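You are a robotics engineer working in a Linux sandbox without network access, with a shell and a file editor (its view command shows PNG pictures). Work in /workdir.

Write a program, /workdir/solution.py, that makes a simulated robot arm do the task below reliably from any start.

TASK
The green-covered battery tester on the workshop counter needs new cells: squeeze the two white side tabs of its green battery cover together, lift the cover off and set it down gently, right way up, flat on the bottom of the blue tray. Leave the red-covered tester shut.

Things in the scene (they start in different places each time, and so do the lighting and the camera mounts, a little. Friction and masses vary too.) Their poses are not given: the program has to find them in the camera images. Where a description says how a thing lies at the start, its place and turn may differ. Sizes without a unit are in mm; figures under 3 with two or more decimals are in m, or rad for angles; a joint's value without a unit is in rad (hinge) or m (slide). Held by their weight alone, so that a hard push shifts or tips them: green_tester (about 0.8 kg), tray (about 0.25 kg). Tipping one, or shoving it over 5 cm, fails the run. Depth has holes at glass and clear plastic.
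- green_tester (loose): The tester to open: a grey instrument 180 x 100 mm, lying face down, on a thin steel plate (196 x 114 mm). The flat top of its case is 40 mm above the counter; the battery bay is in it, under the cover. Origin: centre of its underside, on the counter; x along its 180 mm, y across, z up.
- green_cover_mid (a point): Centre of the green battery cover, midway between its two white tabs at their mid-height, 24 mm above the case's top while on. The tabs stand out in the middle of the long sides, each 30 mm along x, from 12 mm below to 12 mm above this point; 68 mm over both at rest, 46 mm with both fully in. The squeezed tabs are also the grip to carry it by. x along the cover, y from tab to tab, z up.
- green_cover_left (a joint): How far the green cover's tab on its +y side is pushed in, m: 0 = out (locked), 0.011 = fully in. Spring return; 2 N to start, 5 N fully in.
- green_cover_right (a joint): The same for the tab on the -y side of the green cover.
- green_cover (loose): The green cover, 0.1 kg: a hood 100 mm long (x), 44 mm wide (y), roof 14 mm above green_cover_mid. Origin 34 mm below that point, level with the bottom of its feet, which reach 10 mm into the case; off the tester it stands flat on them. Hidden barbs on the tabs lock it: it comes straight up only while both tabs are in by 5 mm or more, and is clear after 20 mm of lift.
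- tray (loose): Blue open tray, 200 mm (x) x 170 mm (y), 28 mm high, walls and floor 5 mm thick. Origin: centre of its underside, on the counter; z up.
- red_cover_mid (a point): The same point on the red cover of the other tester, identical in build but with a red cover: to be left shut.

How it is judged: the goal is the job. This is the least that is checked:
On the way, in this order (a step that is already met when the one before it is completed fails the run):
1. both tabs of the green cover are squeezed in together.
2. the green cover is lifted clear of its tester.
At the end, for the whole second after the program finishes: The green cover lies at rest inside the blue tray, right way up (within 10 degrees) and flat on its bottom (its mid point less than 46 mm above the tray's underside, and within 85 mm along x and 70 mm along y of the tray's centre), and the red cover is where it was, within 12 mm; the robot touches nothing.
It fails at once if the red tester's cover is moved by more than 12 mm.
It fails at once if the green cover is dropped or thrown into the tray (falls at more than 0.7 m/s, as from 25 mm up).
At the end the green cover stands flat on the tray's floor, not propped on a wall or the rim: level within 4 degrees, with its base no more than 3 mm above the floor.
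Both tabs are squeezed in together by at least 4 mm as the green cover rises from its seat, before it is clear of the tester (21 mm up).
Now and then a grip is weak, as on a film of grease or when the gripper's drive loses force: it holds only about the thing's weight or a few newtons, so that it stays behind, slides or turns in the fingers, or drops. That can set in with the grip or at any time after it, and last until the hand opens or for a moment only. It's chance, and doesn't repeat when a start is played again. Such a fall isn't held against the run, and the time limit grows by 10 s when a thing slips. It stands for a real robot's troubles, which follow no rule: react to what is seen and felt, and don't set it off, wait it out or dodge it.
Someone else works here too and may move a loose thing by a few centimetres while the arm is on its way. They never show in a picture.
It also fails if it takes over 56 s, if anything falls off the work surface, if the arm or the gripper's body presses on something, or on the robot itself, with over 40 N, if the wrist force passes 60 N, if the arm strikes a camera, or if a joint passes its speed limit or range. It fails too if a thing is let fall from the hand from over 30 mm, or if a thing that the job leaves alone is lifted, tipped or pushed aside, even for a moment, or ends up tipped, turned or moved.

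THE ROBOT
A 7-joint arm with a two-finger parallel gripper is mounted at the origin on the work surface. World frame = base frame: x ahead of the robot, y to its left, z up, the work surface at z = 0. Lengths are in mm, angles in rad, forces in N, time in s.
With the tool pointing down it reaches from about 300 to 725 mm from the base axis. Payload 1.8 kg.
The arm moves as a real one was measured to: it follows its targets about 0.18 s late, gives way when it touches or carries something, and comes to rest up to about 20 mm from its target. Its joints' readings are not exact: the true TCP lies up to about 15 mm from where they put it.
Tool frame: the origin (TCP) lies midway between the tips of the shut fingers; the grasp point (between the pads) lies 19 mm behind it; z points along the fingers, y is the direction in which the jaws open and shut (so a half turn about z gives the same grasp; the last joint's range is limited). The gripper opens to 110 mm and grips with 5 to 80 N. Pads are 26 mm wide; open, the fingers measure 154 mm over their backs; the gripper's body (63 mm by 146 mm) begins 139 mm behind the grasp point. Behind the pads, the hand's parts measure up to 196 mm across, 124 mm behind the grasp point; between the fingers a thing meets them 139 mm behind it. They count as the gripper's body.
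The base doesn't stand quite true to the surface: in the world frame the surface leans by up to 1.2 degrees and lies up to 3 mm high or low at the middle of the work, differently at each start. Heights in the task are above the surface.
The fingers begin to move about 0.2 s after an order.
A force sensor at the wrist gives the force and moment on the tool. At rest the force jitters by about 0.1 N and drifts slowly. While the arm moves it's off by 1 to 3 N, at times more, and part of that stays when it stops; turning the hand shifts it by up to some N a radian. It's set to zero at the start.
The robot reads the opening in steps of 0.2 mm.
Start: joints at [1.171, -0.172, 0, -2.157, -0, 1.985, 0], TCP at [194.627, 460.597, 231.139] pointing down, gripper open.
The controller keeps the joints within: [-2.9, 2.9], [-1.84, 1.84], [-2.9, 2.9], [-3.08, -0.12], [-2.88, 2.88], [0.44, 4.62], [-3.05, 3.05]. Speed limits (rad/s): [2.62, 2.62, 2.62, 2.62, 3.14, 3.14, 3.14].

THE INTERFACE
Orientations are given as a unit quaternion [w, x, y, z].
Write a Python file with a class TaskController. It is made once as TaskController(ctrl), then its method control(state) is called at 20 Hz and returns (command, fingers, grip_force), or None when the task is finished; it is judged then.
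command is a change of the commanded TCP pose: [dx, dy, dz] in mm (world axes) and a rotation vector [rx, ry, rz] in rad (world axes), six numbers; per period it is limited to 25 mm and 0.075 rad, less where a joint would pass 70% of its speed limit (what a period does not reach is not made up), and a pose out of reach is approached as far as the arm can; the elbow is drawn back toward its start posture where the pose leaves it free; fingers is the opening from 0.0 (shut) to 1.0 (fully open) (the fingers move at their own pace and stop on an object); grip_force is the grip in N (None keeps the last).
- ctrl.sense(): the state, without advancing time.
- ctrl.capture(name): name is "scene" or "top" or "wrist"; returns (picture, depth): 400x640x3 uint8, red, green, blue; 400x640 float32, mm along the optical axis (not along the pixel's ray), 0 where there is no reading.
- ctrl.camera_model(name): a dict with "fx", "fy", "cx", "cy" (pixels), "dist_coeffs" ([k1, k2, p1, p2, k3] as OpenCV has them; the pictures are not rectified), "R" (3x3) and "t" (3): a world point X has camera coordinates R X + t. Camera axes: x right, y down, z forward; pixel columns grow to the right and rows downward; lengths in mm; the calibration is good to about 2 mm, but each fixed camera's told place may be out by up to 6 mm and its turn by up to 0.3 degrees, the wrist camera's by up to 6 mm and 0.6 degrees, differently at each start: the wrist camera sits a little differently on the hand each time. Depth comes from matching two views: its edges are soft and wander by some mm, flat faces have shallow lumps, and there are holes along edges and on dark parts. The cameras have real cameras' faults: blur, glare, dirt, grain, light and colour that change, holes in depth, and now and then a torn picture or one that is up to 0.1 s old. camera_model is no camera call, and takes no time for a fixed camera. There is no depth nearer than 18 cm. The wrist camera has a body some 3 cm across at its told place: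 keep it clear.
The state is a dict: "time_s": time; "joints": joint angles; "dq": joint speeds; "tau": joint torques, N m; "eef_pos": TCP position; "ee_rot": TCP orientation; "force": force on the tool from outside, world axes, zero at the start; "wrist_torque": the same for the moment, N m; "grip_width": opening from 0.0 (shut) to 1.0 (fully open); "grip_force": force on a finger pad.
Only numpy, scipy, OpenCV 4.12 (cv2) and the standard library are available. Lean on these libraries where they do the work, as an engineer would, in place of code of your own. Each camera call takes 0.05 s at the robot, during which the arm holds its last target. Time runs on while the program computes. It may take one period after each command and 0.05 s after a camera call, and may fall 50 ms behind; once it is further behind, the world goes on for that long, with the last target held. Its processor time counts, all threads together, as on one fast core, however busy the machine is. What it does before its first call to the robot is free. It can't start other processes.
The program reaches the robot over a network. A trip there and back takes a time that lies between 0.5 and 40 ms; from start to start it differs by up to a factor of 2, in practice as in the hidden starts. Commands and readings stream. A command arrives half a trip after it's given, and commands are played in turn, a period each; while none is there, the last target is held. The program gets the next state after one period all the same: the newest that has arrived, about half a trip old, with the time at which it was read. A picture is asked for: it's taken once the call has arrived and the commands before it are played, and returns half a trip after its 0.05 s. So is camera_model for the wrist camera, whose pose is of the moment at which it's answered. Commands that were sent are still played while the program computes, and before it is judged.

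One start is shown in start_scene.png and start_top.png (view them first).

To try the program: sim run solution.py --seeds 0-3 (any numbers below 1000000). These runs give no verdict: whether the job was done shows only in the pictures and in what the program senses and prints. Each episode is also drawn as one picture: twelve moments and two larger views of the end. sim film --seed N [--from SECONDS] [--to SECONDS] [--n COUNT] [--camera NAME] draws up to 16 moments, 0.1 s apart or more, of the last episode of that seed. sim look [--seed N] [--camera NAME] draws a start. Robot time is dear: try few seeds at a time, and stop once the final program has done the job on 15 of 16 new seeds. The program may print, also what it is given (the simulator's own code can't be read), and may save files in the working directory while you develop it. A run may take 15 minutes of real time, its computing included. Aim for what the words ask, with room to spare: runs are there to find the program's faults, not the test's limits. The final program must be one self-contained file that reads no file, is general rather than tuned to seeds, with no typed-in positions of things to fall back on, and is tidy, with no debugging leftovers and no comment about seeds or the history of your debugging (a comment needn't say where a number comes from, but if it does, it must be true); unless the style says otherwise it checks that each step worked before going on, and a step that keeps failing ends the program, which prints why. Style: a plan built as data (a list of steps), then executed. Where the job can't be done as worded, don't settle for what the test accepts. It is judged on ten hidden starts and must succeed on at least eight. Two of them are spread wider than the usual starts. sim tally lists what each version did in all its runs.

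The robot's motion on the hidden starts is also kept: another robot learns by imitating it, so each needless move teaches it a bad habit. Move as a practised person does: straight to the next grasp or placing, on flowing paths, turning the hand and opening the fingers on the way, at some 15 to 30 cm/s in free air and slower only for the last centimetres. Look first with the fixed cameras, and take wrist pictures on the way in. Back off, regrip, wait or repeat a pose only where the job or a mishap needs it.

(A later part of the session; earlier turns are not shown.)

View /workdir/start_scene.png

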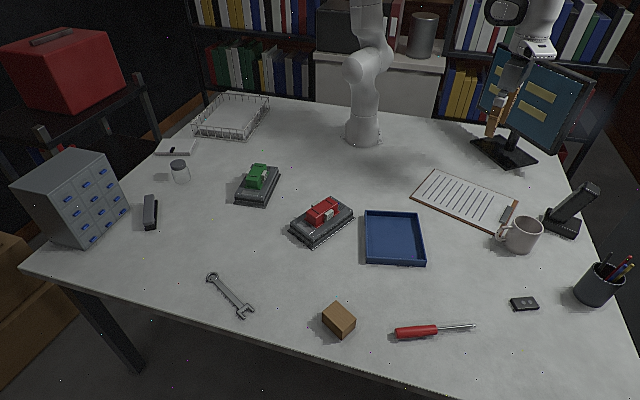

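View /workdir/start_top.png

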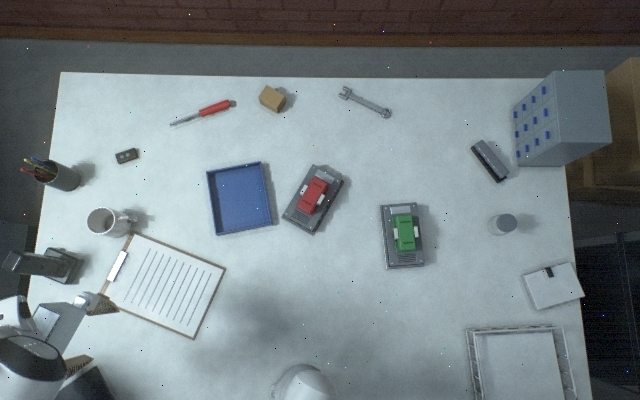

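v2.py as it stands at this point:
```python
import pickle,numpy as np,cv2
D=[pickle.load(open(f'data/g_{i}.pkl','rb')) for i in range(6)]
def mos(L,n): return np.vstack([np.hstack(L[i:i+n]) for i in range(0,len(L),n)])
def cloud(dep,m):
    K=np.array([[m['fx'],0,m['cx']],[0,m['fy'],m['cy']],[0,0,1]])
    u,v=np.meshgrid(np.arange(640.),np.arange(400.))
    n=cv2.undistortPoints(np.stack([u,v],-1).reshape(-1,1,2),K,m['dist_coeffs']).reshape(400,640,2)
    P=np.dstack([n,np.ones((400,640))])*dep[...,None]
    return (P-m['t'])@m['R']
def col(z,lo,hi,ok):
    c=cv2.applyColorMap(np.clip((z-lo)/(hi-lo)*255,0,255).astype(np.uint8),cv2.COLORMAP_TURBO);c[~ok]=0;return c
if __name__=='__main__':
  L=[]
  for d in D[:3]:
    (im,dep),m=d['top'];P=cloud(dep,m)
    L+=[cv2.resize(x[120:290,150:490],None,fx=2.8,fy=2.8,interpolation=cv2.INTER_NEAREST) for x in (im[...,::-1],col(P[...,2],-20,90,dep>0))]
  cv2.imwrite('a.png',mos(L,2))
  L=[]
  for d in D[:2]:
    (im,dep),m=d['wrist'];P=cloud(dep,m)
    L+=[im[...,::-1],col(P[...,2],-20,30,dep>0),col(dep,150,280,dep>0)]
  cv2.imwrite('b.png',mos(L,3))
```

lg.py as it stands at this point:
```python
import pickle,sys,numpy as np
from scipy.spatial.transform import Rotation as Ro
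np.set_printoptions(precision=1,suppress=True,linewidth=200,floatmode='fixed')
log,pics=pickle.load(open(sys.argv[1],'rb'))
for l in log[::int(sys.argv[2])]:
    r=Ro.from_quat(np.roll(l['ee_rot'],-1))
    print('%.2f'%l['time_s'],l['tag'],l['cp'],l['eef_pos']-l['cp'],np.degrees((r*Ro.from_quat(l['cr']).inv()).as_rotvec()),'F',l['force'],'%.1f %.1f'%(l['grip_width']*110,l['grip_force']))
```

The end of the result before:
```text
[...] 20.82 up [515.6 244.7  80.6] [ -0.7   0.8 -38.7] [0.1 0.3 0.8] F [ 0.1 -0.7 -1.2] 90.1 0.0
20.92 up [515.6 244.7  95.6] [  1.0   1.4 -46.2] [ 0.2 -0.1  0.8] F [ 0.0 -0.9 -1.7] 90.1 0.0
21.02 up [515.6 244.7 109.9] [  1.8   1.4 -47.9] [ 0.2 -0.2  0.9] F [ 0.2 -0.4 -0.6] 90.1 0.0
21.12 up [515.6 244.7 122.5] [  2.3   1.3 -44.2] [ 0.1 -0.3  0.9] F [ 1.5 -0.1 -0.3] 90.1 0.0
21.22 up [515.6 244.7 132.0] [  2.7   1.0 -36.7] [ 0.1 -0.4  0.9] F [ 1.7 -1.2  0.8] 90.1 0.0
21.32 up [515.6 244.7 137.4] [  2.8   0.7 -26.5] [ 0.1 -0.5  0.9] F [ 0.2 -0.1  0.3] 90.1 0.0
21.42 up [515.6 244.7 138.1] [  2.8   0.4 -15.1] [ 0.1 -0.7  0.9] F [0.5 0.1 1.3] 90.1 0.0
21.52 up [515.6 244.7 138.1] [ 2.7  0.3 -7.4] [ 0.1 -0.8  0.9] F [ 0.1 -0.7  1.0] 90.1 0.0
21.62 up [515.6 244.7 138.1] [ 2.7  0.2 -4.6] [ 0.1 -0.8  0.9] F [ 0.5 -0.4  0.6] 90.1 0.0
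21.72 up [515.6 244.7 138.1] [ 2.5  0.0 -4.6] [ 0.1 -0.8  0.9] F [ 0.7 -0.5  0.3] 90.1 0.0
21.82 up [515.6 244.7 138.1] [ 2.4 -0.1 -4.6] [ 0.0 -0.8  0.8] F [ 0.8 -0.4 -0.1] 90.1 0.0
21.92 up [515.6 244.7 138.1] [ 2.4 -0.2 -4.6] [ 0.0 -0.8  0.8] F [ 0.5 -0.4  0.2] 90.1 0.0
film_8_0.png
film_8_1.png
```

```bash
cd /workdir; cat > v4.py <<'E'
from v2 import *
import sys
log,pics=pickle.load(open(sys.argv[1],'rb'))
L=[]
for n,im,d,m,st in [p for p in pics if p[0]=='wrist'][1:]:
    L.append(np.vstack([im[...,::-1],col(cloud(d,m)[...,2],-10,130,d>0)]))
cv2.imwrite('a.png',cv2.resize(mos([L[i] for i in (0,1,2,4,5,6,7,8)],4),None,fx=.78,fy=.78,interpolation=cv2.INTER_AREA))
L=[]
for n,im,d,m,st in [p for p in pics if p[0]!='wrist'][1:]: L.append(im[...,::-1])
cv2.imwrite('b.png',mos(L,2))
E
python3 v4.py data/e_0.pkl;python3 lg.py data/e_1.pkl 6
```

View /workdir/a.png

View /workdir/b.png

View /workdir/pics/film_8_1.png

```text
0.00 go [194.9 459.3 229.6] [-0.5  0.9  0.0] [-0.0  0.0  0.1] F [0.0 0.0 0.0] 110.0 0.0
0.42 go [215.4 421.5 228.1] [-19.2  36.7   0.4] [-0.1  0.1  2.2] F [-0.6  1.1  0.6] 110.0 0.0
0.72 go [260.5 338.6 224.7] [-36.8  80.2  -2.6] [-0.8  0.8  3.4] F [-0.0  1.2 -1.6] 110.0 0.0
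1.02 go [321.8 225.5 220.1] [-40.2 100.5   1.8] [-0.6  0.6  4.6] F [-0.0 -0.1  0.8] 110.0 0.0
1.32 go [391.3  97.5 214.8] [-44.6 105.1   3.2] [-0.2  0.3  5.3] F [ 0.1 -0.0  1.5] 110.0 0.0
1.62 go [460.9 -30.6 209.6] [-59.4 101.9   1.6] [0.8 0.3 5.5] F [-1.6  1.5 -1.8] 110.0 0.0
1.92 go [ 522.2 -143.6  205.0] [-62.3  91.8   5.0] [ 1.4 -0.9  5.0] F [ 0.1 -0.3  1.3] 110.0 0.0
2.22 go [ 567.2 -226.5  201.6] [-48.6  70.4   4.8] [ 1.5 -1.4  3.2] F [ 1.0 -0.4 -1.1] 110.0 0.0
2.52 go [ 587.8 -264.3  200.0] [-23.2  27.9   0.1] [-0.1 -1.3  0.7] F [-0.0 -0.7  1.4] 110.0 0.0
2.82 go [ 588.2 -265.2  200.0] [-5.5 -1.5 -5.8] [-0.9 -0.3 -0.7] F [-0.2 -0.8  0.3] 110.0 0.0
3.12 go [ 588.2 -265.2  200.0] [ 0.5  2.8 -6.2] [-0.1 -0.6 -0.3] F [ 0.1 -0.1  0.2] 110.0 0.0
3.42 go [ 588.2 -265.2  200.0] [ 2.2  3.1 -7.9] [ 0.4 -0.7  0.1] F [0.0 0.2 0.2] 110.0 0.0
3.78 d [ 588.2 -265.2  194.5] [ 2.9  2.3 -3.7] [ 0.4 -0.6  0.7] F [-0.2  0.1 -0.0] 110.0 0.0
4.08 d [ 588.2 -265.2  164.4] [ 1.6  3.7 22.9] [ 0.7 -0.3  0.9] F [-0.2 -0.0  0.8] 110.0 0.0
4.38 d [ 588.2 -265.2  140.7] [-0.5  4.7 19.5] [ 1.0 -0.0  0.9] F [-0.1  0.3  0.6] 110.0 0.0
4.68 d [ 588.2 -265.2  140.0] [-1.3  4.8 -3.3] [1.0 0.3 0.9] F [ 0.0 -0.0 -0.8] 110.0 0.0
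4.98 d [ 588.2 -265.2  140.0] [-1.0  4.4 -4.7] [1.0 0.3 0.9] F [-0.5 -0.4  0.4] 110.0 0.0
5.28 fix [ 588.7 -267.3  142.8] [-1.4  6.4 -8.6] [1.4 0.5 1.3] F [-0.4  0.1 -0.0] 110.0 0.0
5.58 fix [ 589.2 -269.5  145.5] [-0.7  4.9 -8.8] [1.2 0.5 1.1] F [-0.1  0.1 -0.0] 110.0 0.0
5.88 fix [ 589.2 -269.5  145.5] [-0.1  4.1 -5.5] [1.0 0.3 0.9] F [-0.4  0.0  0.0] 110.0 0.0
6.18 fix [ 588.4 -269.3  145.7] [ 0.4  4.0 -6.4] [1.0 0.4 0.9] F [-0.3 -0.1  0.0] 110.0 0.0
6.48 fix [ 588.4 -269.3  145.7] [ 0.4  3.9 -6.2] [1.0 0.4 0.9] F [-0.3  0.0 -0.1] 110.0 0.0
6.78 fix [ 588.2 -270.6  143.0] [ 0.6  5.3 -3.3] [1.0 0.4 1.0] F [-0.3 -0.1 -0.0] 110.0 0.0
7.26 fix [ 586.2 -287.3  109.0] [ 2.2 17.2 25.8] [0.9 0.0 1.5] F [-0.2  0.1  1.1] 110.0 0.0
7.56 fix [ 586.2 -287.3  109.0] [-3.3  2.7 -3.4] [0.9 0.4 0.2] F [-0.6 -0.8 -1.1] 110.0 0.0
7.86 fix [ 587.5 -287.6  108.5] [-2.9  5.8 -4.4] [0.9 0.3 0.3] F [-0.2  0.1  0.1] 110.0 0.0
8.16 fix [ 588.7 -288.0  107.9] [-4.0  6.3 -4.1] [0.9 0.3 0.2] F [-0.1  0.1  0.0] 110.0 0.0
8.46 fix [ 588.7 -288.0  107.9] [-3.9  6.5 -4.3] [0.9 0.3 0.3] F [-0.3 -0.1  0.2] 110.0 0.0
8.82 d2 [ 588.7 -288.0  101.1] [-3.9  6.4  2.5] [1.0 0.3 0.4] F [-0.4 -0.3  0.3] 110.0 0.0
9.12 d2 [ 588.7 -288.0   82.7] [-2.2  5.6 17.2] [0.9 0.1 0.5] F [-0.4 -0.1  0.8] 110.0 0.0
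9.42 d2 [ 588.7 -288.0   66.6] [-1.4  4.8 12.8] [0.9 0.2 0.5] F [-0.5  0.3 -0.3] 110.0 0.0
9.72 d2 [ 588.7 -288.0   63.9] [-1.6  4.8 -0.0] [0.9 0.3 0.5] F [-0.1 -0.1 -0.2] 110.0 0.0
10.02 d2 [ 588.7 -288.0   63.9] [-1.4  4.7 -1.3] [0.9 0.3 0.6] F [-0.5  0.1 -0.1] 110.0 0.0
10.32 fix [ 588.1 -288.0   57.8] [-0.7  4.7  4.9] [0.8 0.2 0.9] F [-0.2 -0.1  0.2] 110.0 0.0
10.62 fix [ 588.0 -288.0   57.3] [-1.5  4.6  1.3] [0.9 0.2 0.8] F [ 0.1  0.1 -0.2] 110.0 0.0
10.92 close [ 588.0 -288.0   57.3] [-1.6  4.7 -0.1] [0.9 0.3 0.8] F [-0.1 -0.0  0.1] 110.0 0.0
11.28 close [ 588.0 -288.0   57.3] [-1.6  4.7 -0.1] [0.9 0.3 0.8] F [ 0.0 -0.1  0.2] 87.1 0.0
11.58 close [ 588.0 -288.0   57.3] [-1.3  4.2  0.0] [0.9 0.2 0.8] F [-0.3 -0.1  2.0] 43.3 25.0
11.88 close [ 588.0 -288.0   57.3] [-1.3  4.2  0.0] [0.9 0.2 0.8] F [-0.4 -0.1  2.1] 43.3 25.0
12.18 close [ 588.0 -288.0   57.3] [-1.3  4.2 -0.0] [0.9 0.2 0.8] F [-0.4 -0.2  2.5] 43.3 25.0
12.48 lift [ 588.0 -288.0   57.5] [-1.4  4.2 -0.3] [0.9 0.2 0.8] F [-0.6 -0.2  2.8] 43.3 25.0
12.85 lift [ 588.0 -288.0   68.3] [ -1.3   4.2 -11.0] [0.9 0.2 0.8] F [-0.2 -0.0  1.5] 43.3 25.0
13.15 lift [ 588.0 -288.0   89.3] [  0.0   3.9 -28.6] [ 0.7 -0.1  0.9] F [-1.4  0.1 -1.4] 43.3 25.0
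13.45 lift [ 588.0 -288.0  112.9] [  1.5   3.1 -30.7] [ 0.5 -0.5  0.9] F [-0.6 -0.9 -1.0] 43.3 25.0
13.75 lift [ 588.0 -288.0  131.4] [  2.0   4.0 -23.5] [ 0.5 -0.7  0.9] F [ 0.3 -0.3 -0.6] 43.3 25.0
14.05 lift [ 588.0 -288.0  137.3] [  2.1   3.9 -13.2] [ 0.6 -0.7  0.9] F [-0.1 -0.3 -0.5] 43.3 25.0
14.35 lift [ 588.0 -288.0  137.3] [ 2.2  3.8 -9.6] [ 0.6 -0.7  0.9] F [-0.2 -0.1 -1.1] 43.3 25.0
14.72 carry [ 588.4 -278.1  137.3] [ 1.7 -6.0 -9.6] [ 0.6 -0.7  1.2] F [-0.3 -0.1 -1.2] 43.3 25.0
15.02 carry [ 591.3 -208.6  137.3] [  3.8 -61.4  -9.5] [ 0.7 -0.7  2.4] F [-0.4 -2.6 -0.8] 43.3 25.0
15.32 carry [596.0 -93.5 137.3] [  5.6 -92.8  -8.6] [1.2 0.2 3.4] F [-0.2  0.2 -2.5] 43.3 25.0
15.62 carry [601.5  42.4 137.3] [  2.3 -98.7  -5.9] [1.2 0.7 4.0] F [-0.7 -0.1 -1.0] 43.3 25.0
15.92 carry [606.9 174.2 137.3] [ -8.2 -92.8  -4.7] [0.8 0.7 4.1] F [ 0.5  0.4 -1.7] 43.3 25.0
16.22 carry [611.1 276.9 137.3] [-14.5 -71.2  -1.8] [ 0.7 -0.5  3.5] F [-2.0  0.7 -1.7] 43.3 25.0
16.52 carry [613.1 325.7 137.3] [-13.3 -29.1  -4.2] [ 0.9 -0.4  2.3] F [-1.3  0.8 -1.4] 43.3 25.0
16.82 carry [613.1 326.8 137.3] [-8.5  6.1 -6.9] [ 1.0 -0.1  1.3] F [-0.6  1.2 -1.4] 43.3 25.0
17.12 place [613.1 326.8 133.3] [-2.3 -0.7 -2.5] [ 0.5 -0.4  0.8] F [-0.2 -0.2 -1.2] 43.3 25.0
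17.59 place [613.1 326.8 109.3] [-2.8 -2.3 16.7] [-0.1 -0.2  0.8] F [-0.4  0.4 -0.6] 43.3 25.0
17.89 place [613.1 326.8  85.3] [-1.9 -3.3 17.0] [-0.6  0.3  0.8] F [ 0.3  0.6 -0.6] 43.3 25.0
18.19 place [613.1 326.8  61.3] [-0.6 -3.2 15.5] [-0.8  0.2  0.8] F [ 0.1  0.2 -0.6] 43.3 25.0
18.49 place [613.1 326.8  40.3] [-0.9 -3.2 13.3] [-0.8  0.2  0.7] F [-0.9  0.3 -0.6] 43.3 25.0
18.79 place [613.1 326.8  34.3] [-1.3 -3.3  0.1] [-0.8  0.3  0.5] F [-0.6  0.2 -1.4] 43.3 25.0
19.09 place [613.1 326.8  28.3] [-0.2 -2.5  4.8] [-0.8  0.1  0.4] F [-0.7 -0.4  1.0] 43.3 25.0
19.39 place [613.1 326.8  22.3] [ 0.3 -2.0  9.9] [-0.7 -0.1  0.2] F [-1.0 -0.6  3.5] 43.3 25.0
19.69 hold [613.1 326.8  19.3] [ 1.1 -1.4 12.4] [-0.6 -0.3  0.1] F [-2.0 -1.0  6.9] 43.3 25.0
19.99 hold [613.1 326.8  19.3] [ 1.4 -1.2 12.4] [-0.6 -0.3 -0.0] F [-1.8 -0.8  6.6] 43.3 25.0
20.36 open [613.1 326.8  19.3] [ 1.5 -1.1 12.3] [-0.6 -0.4 -0.2] F [-2.1 -0.7  7.3] 43.3 25.0
20.66 open [613.1 326.8  19.3] [-0.4 -2.8  1.6] [-0.8 -0.0 -0.2] F [-0.6 -0.4 -0.3] 89.8 0.0
20.96 open [613.1 326.8  19.3] [-0.8 -2.7 -2.0] [-0.9  0.1 -0.3] F [-0.4  0.1  0.0] 90.1 0.0
21.26 up [613.1 326.8  25.4] [-0.8 -2.7 -8.1] [-0.9  0.1 -0.4] F [-0.2  0.0  0.1] 90.1 0.0
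21.56 up [613.1 326.8  61.8] [  1.1  -1.6 -39.9] [-0.7 -0.3 -0.4] F [-0.8 -0.5 -0.9] 90.1 0.0
21.86 up [613.1 326.8 103.7] [  4.1  -0.4 -42.9] [-0.4 -0.9 -0.6] F [-0.4 -0.3  1.0] 90.1 0.0
22.16 up [613.1 326.8 119.3] [  3.6  -0.7 -14.3] [-0.4 -1.1 -0.7] F [0.0 0.3 0.7] 90.1 0.0
22.46 up [613.1 326.8 119.3] [ 3.3 -0.9 -4.2] [-0.4 -1.1 -0.8] F [-0.2 -0.1  0.3] 90.1 0.0
```

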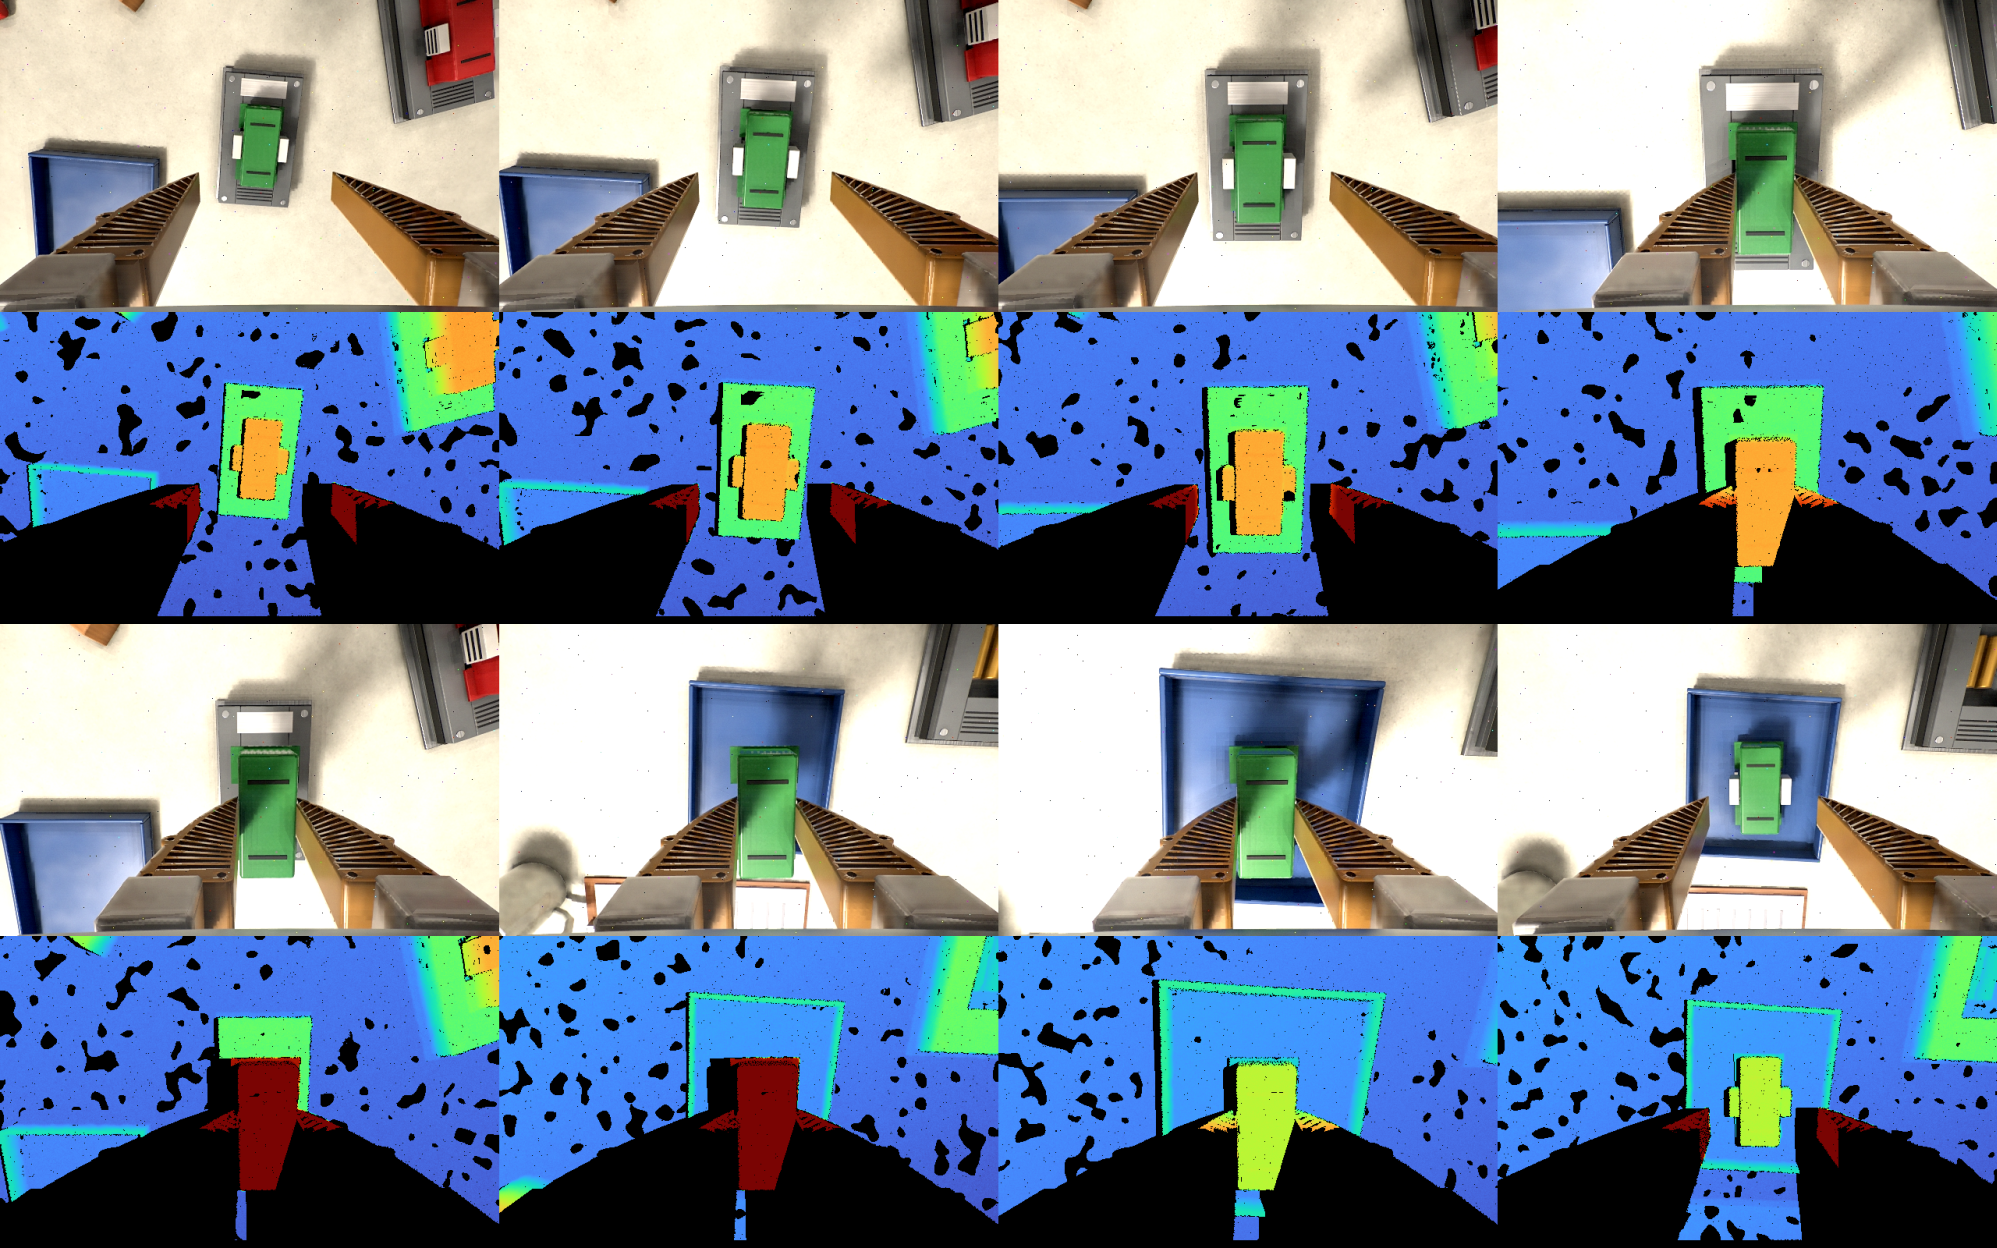

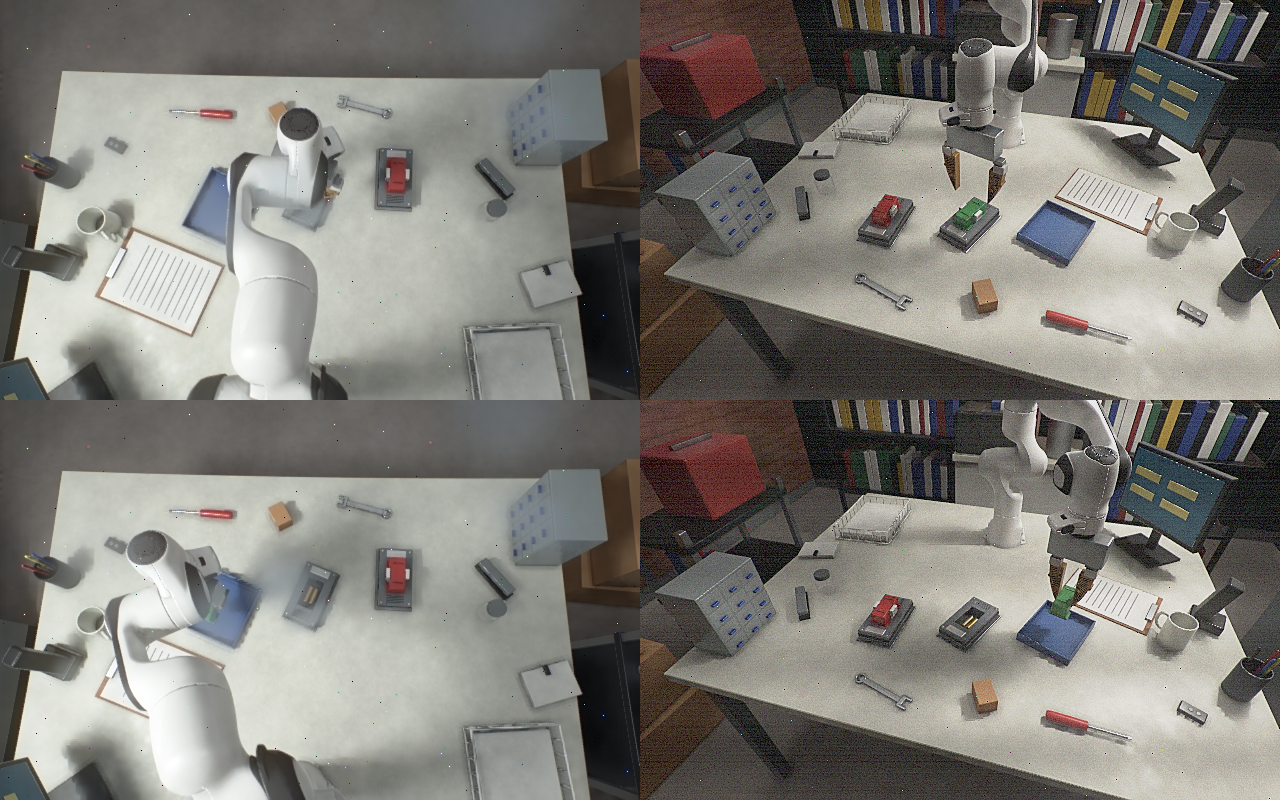

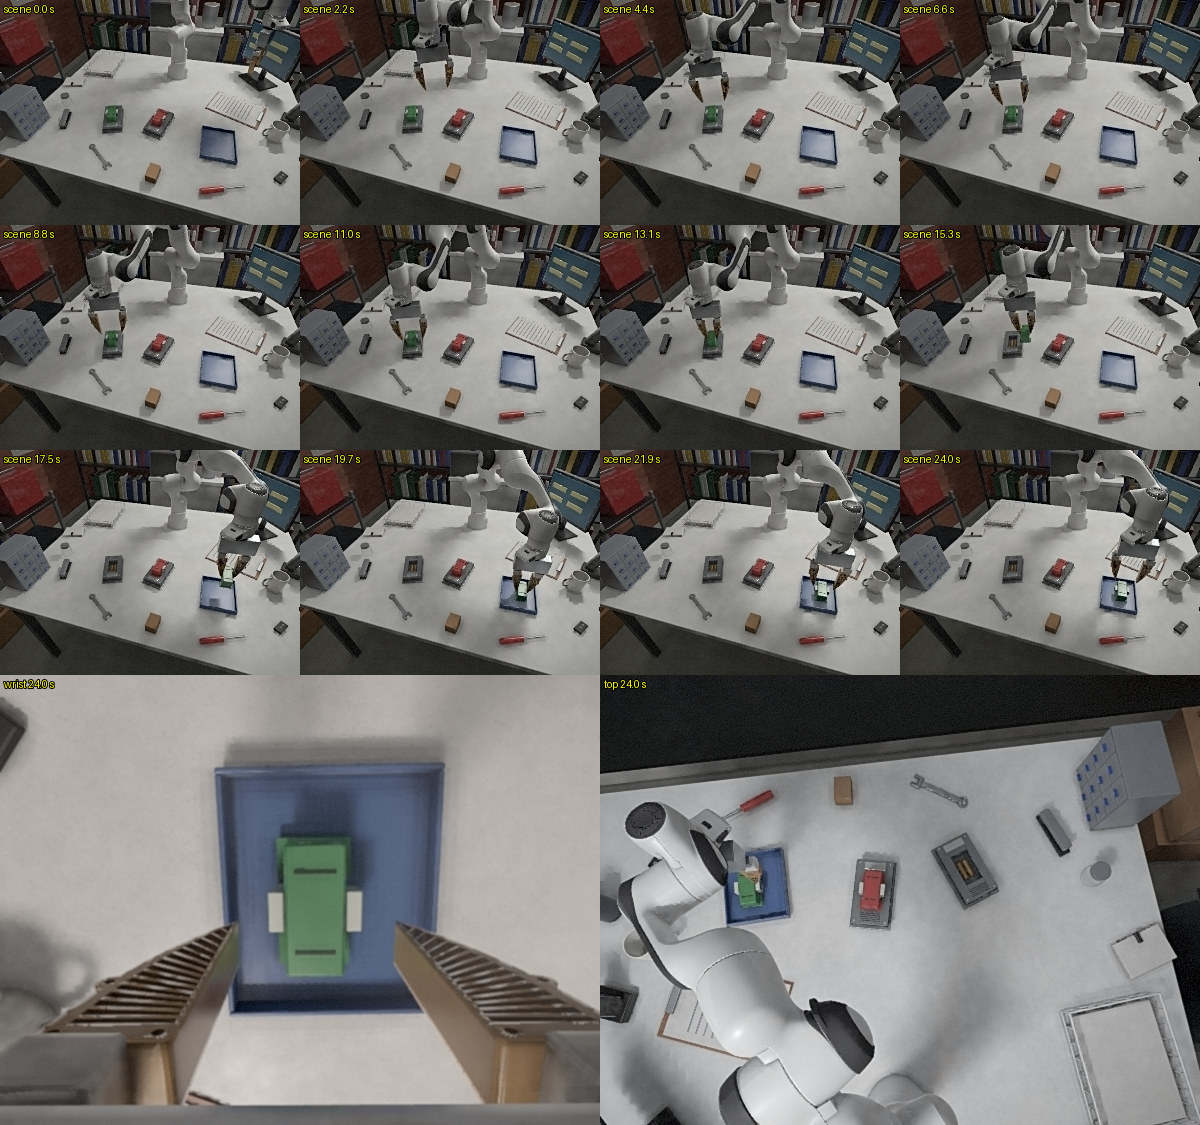

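```bash
cd /workdir; cat > v5.py <<'E'
from v2 import *
log,pics=pickle.load(open('data/e_0.pkl','rb'))
W=[p for p in pics if p[0]=='wrist'];S=[p for p in pics if p[0]=='scene']
z=lambda im,x,y,w,h,f:cv2.resize(im[y:y+h,x:x+w,::-1],None,fx=f,fy=f,interpolation=cv2.INTER_CUBIC)
cv2.imwrite('a.png',np.hstack([z(W[-1][1],270,130,130,160,4),z(W[3][1],270,140,130,160,4),z(S[1][1],395,160,65,80,8)]))
L=[]
for d in D:
  for n in ('top','scene'):
    (im,dep),m=d[n];P=cloud(dep,m);ok=(dep>0)&(abs(P[...,2])<30)&(P[...,0]>250)&(P[...,0]<850)&(abs(P[...,1])<500)
    w=np.median(im[ok],0);f=cv2.medianBlur(im,3)*(w.mean()/w);R,G,B=f.transpose(2,0,1)
    g=(G-np.maximum(R,B))/(G+15);b=(B-np.maximum(R,G))/(B+15)
    L.append(np.clip(np.dstack([b,g,(g>.08)*.1+(b>.08)*.1])*255/.3,0,255).astype(np.uint8)[130:290,150:490])
cv2.imwrite('b.png',mos(L,4))
E
python3 v5.py
```

View /workdir/a.png

View /workdir/b.png

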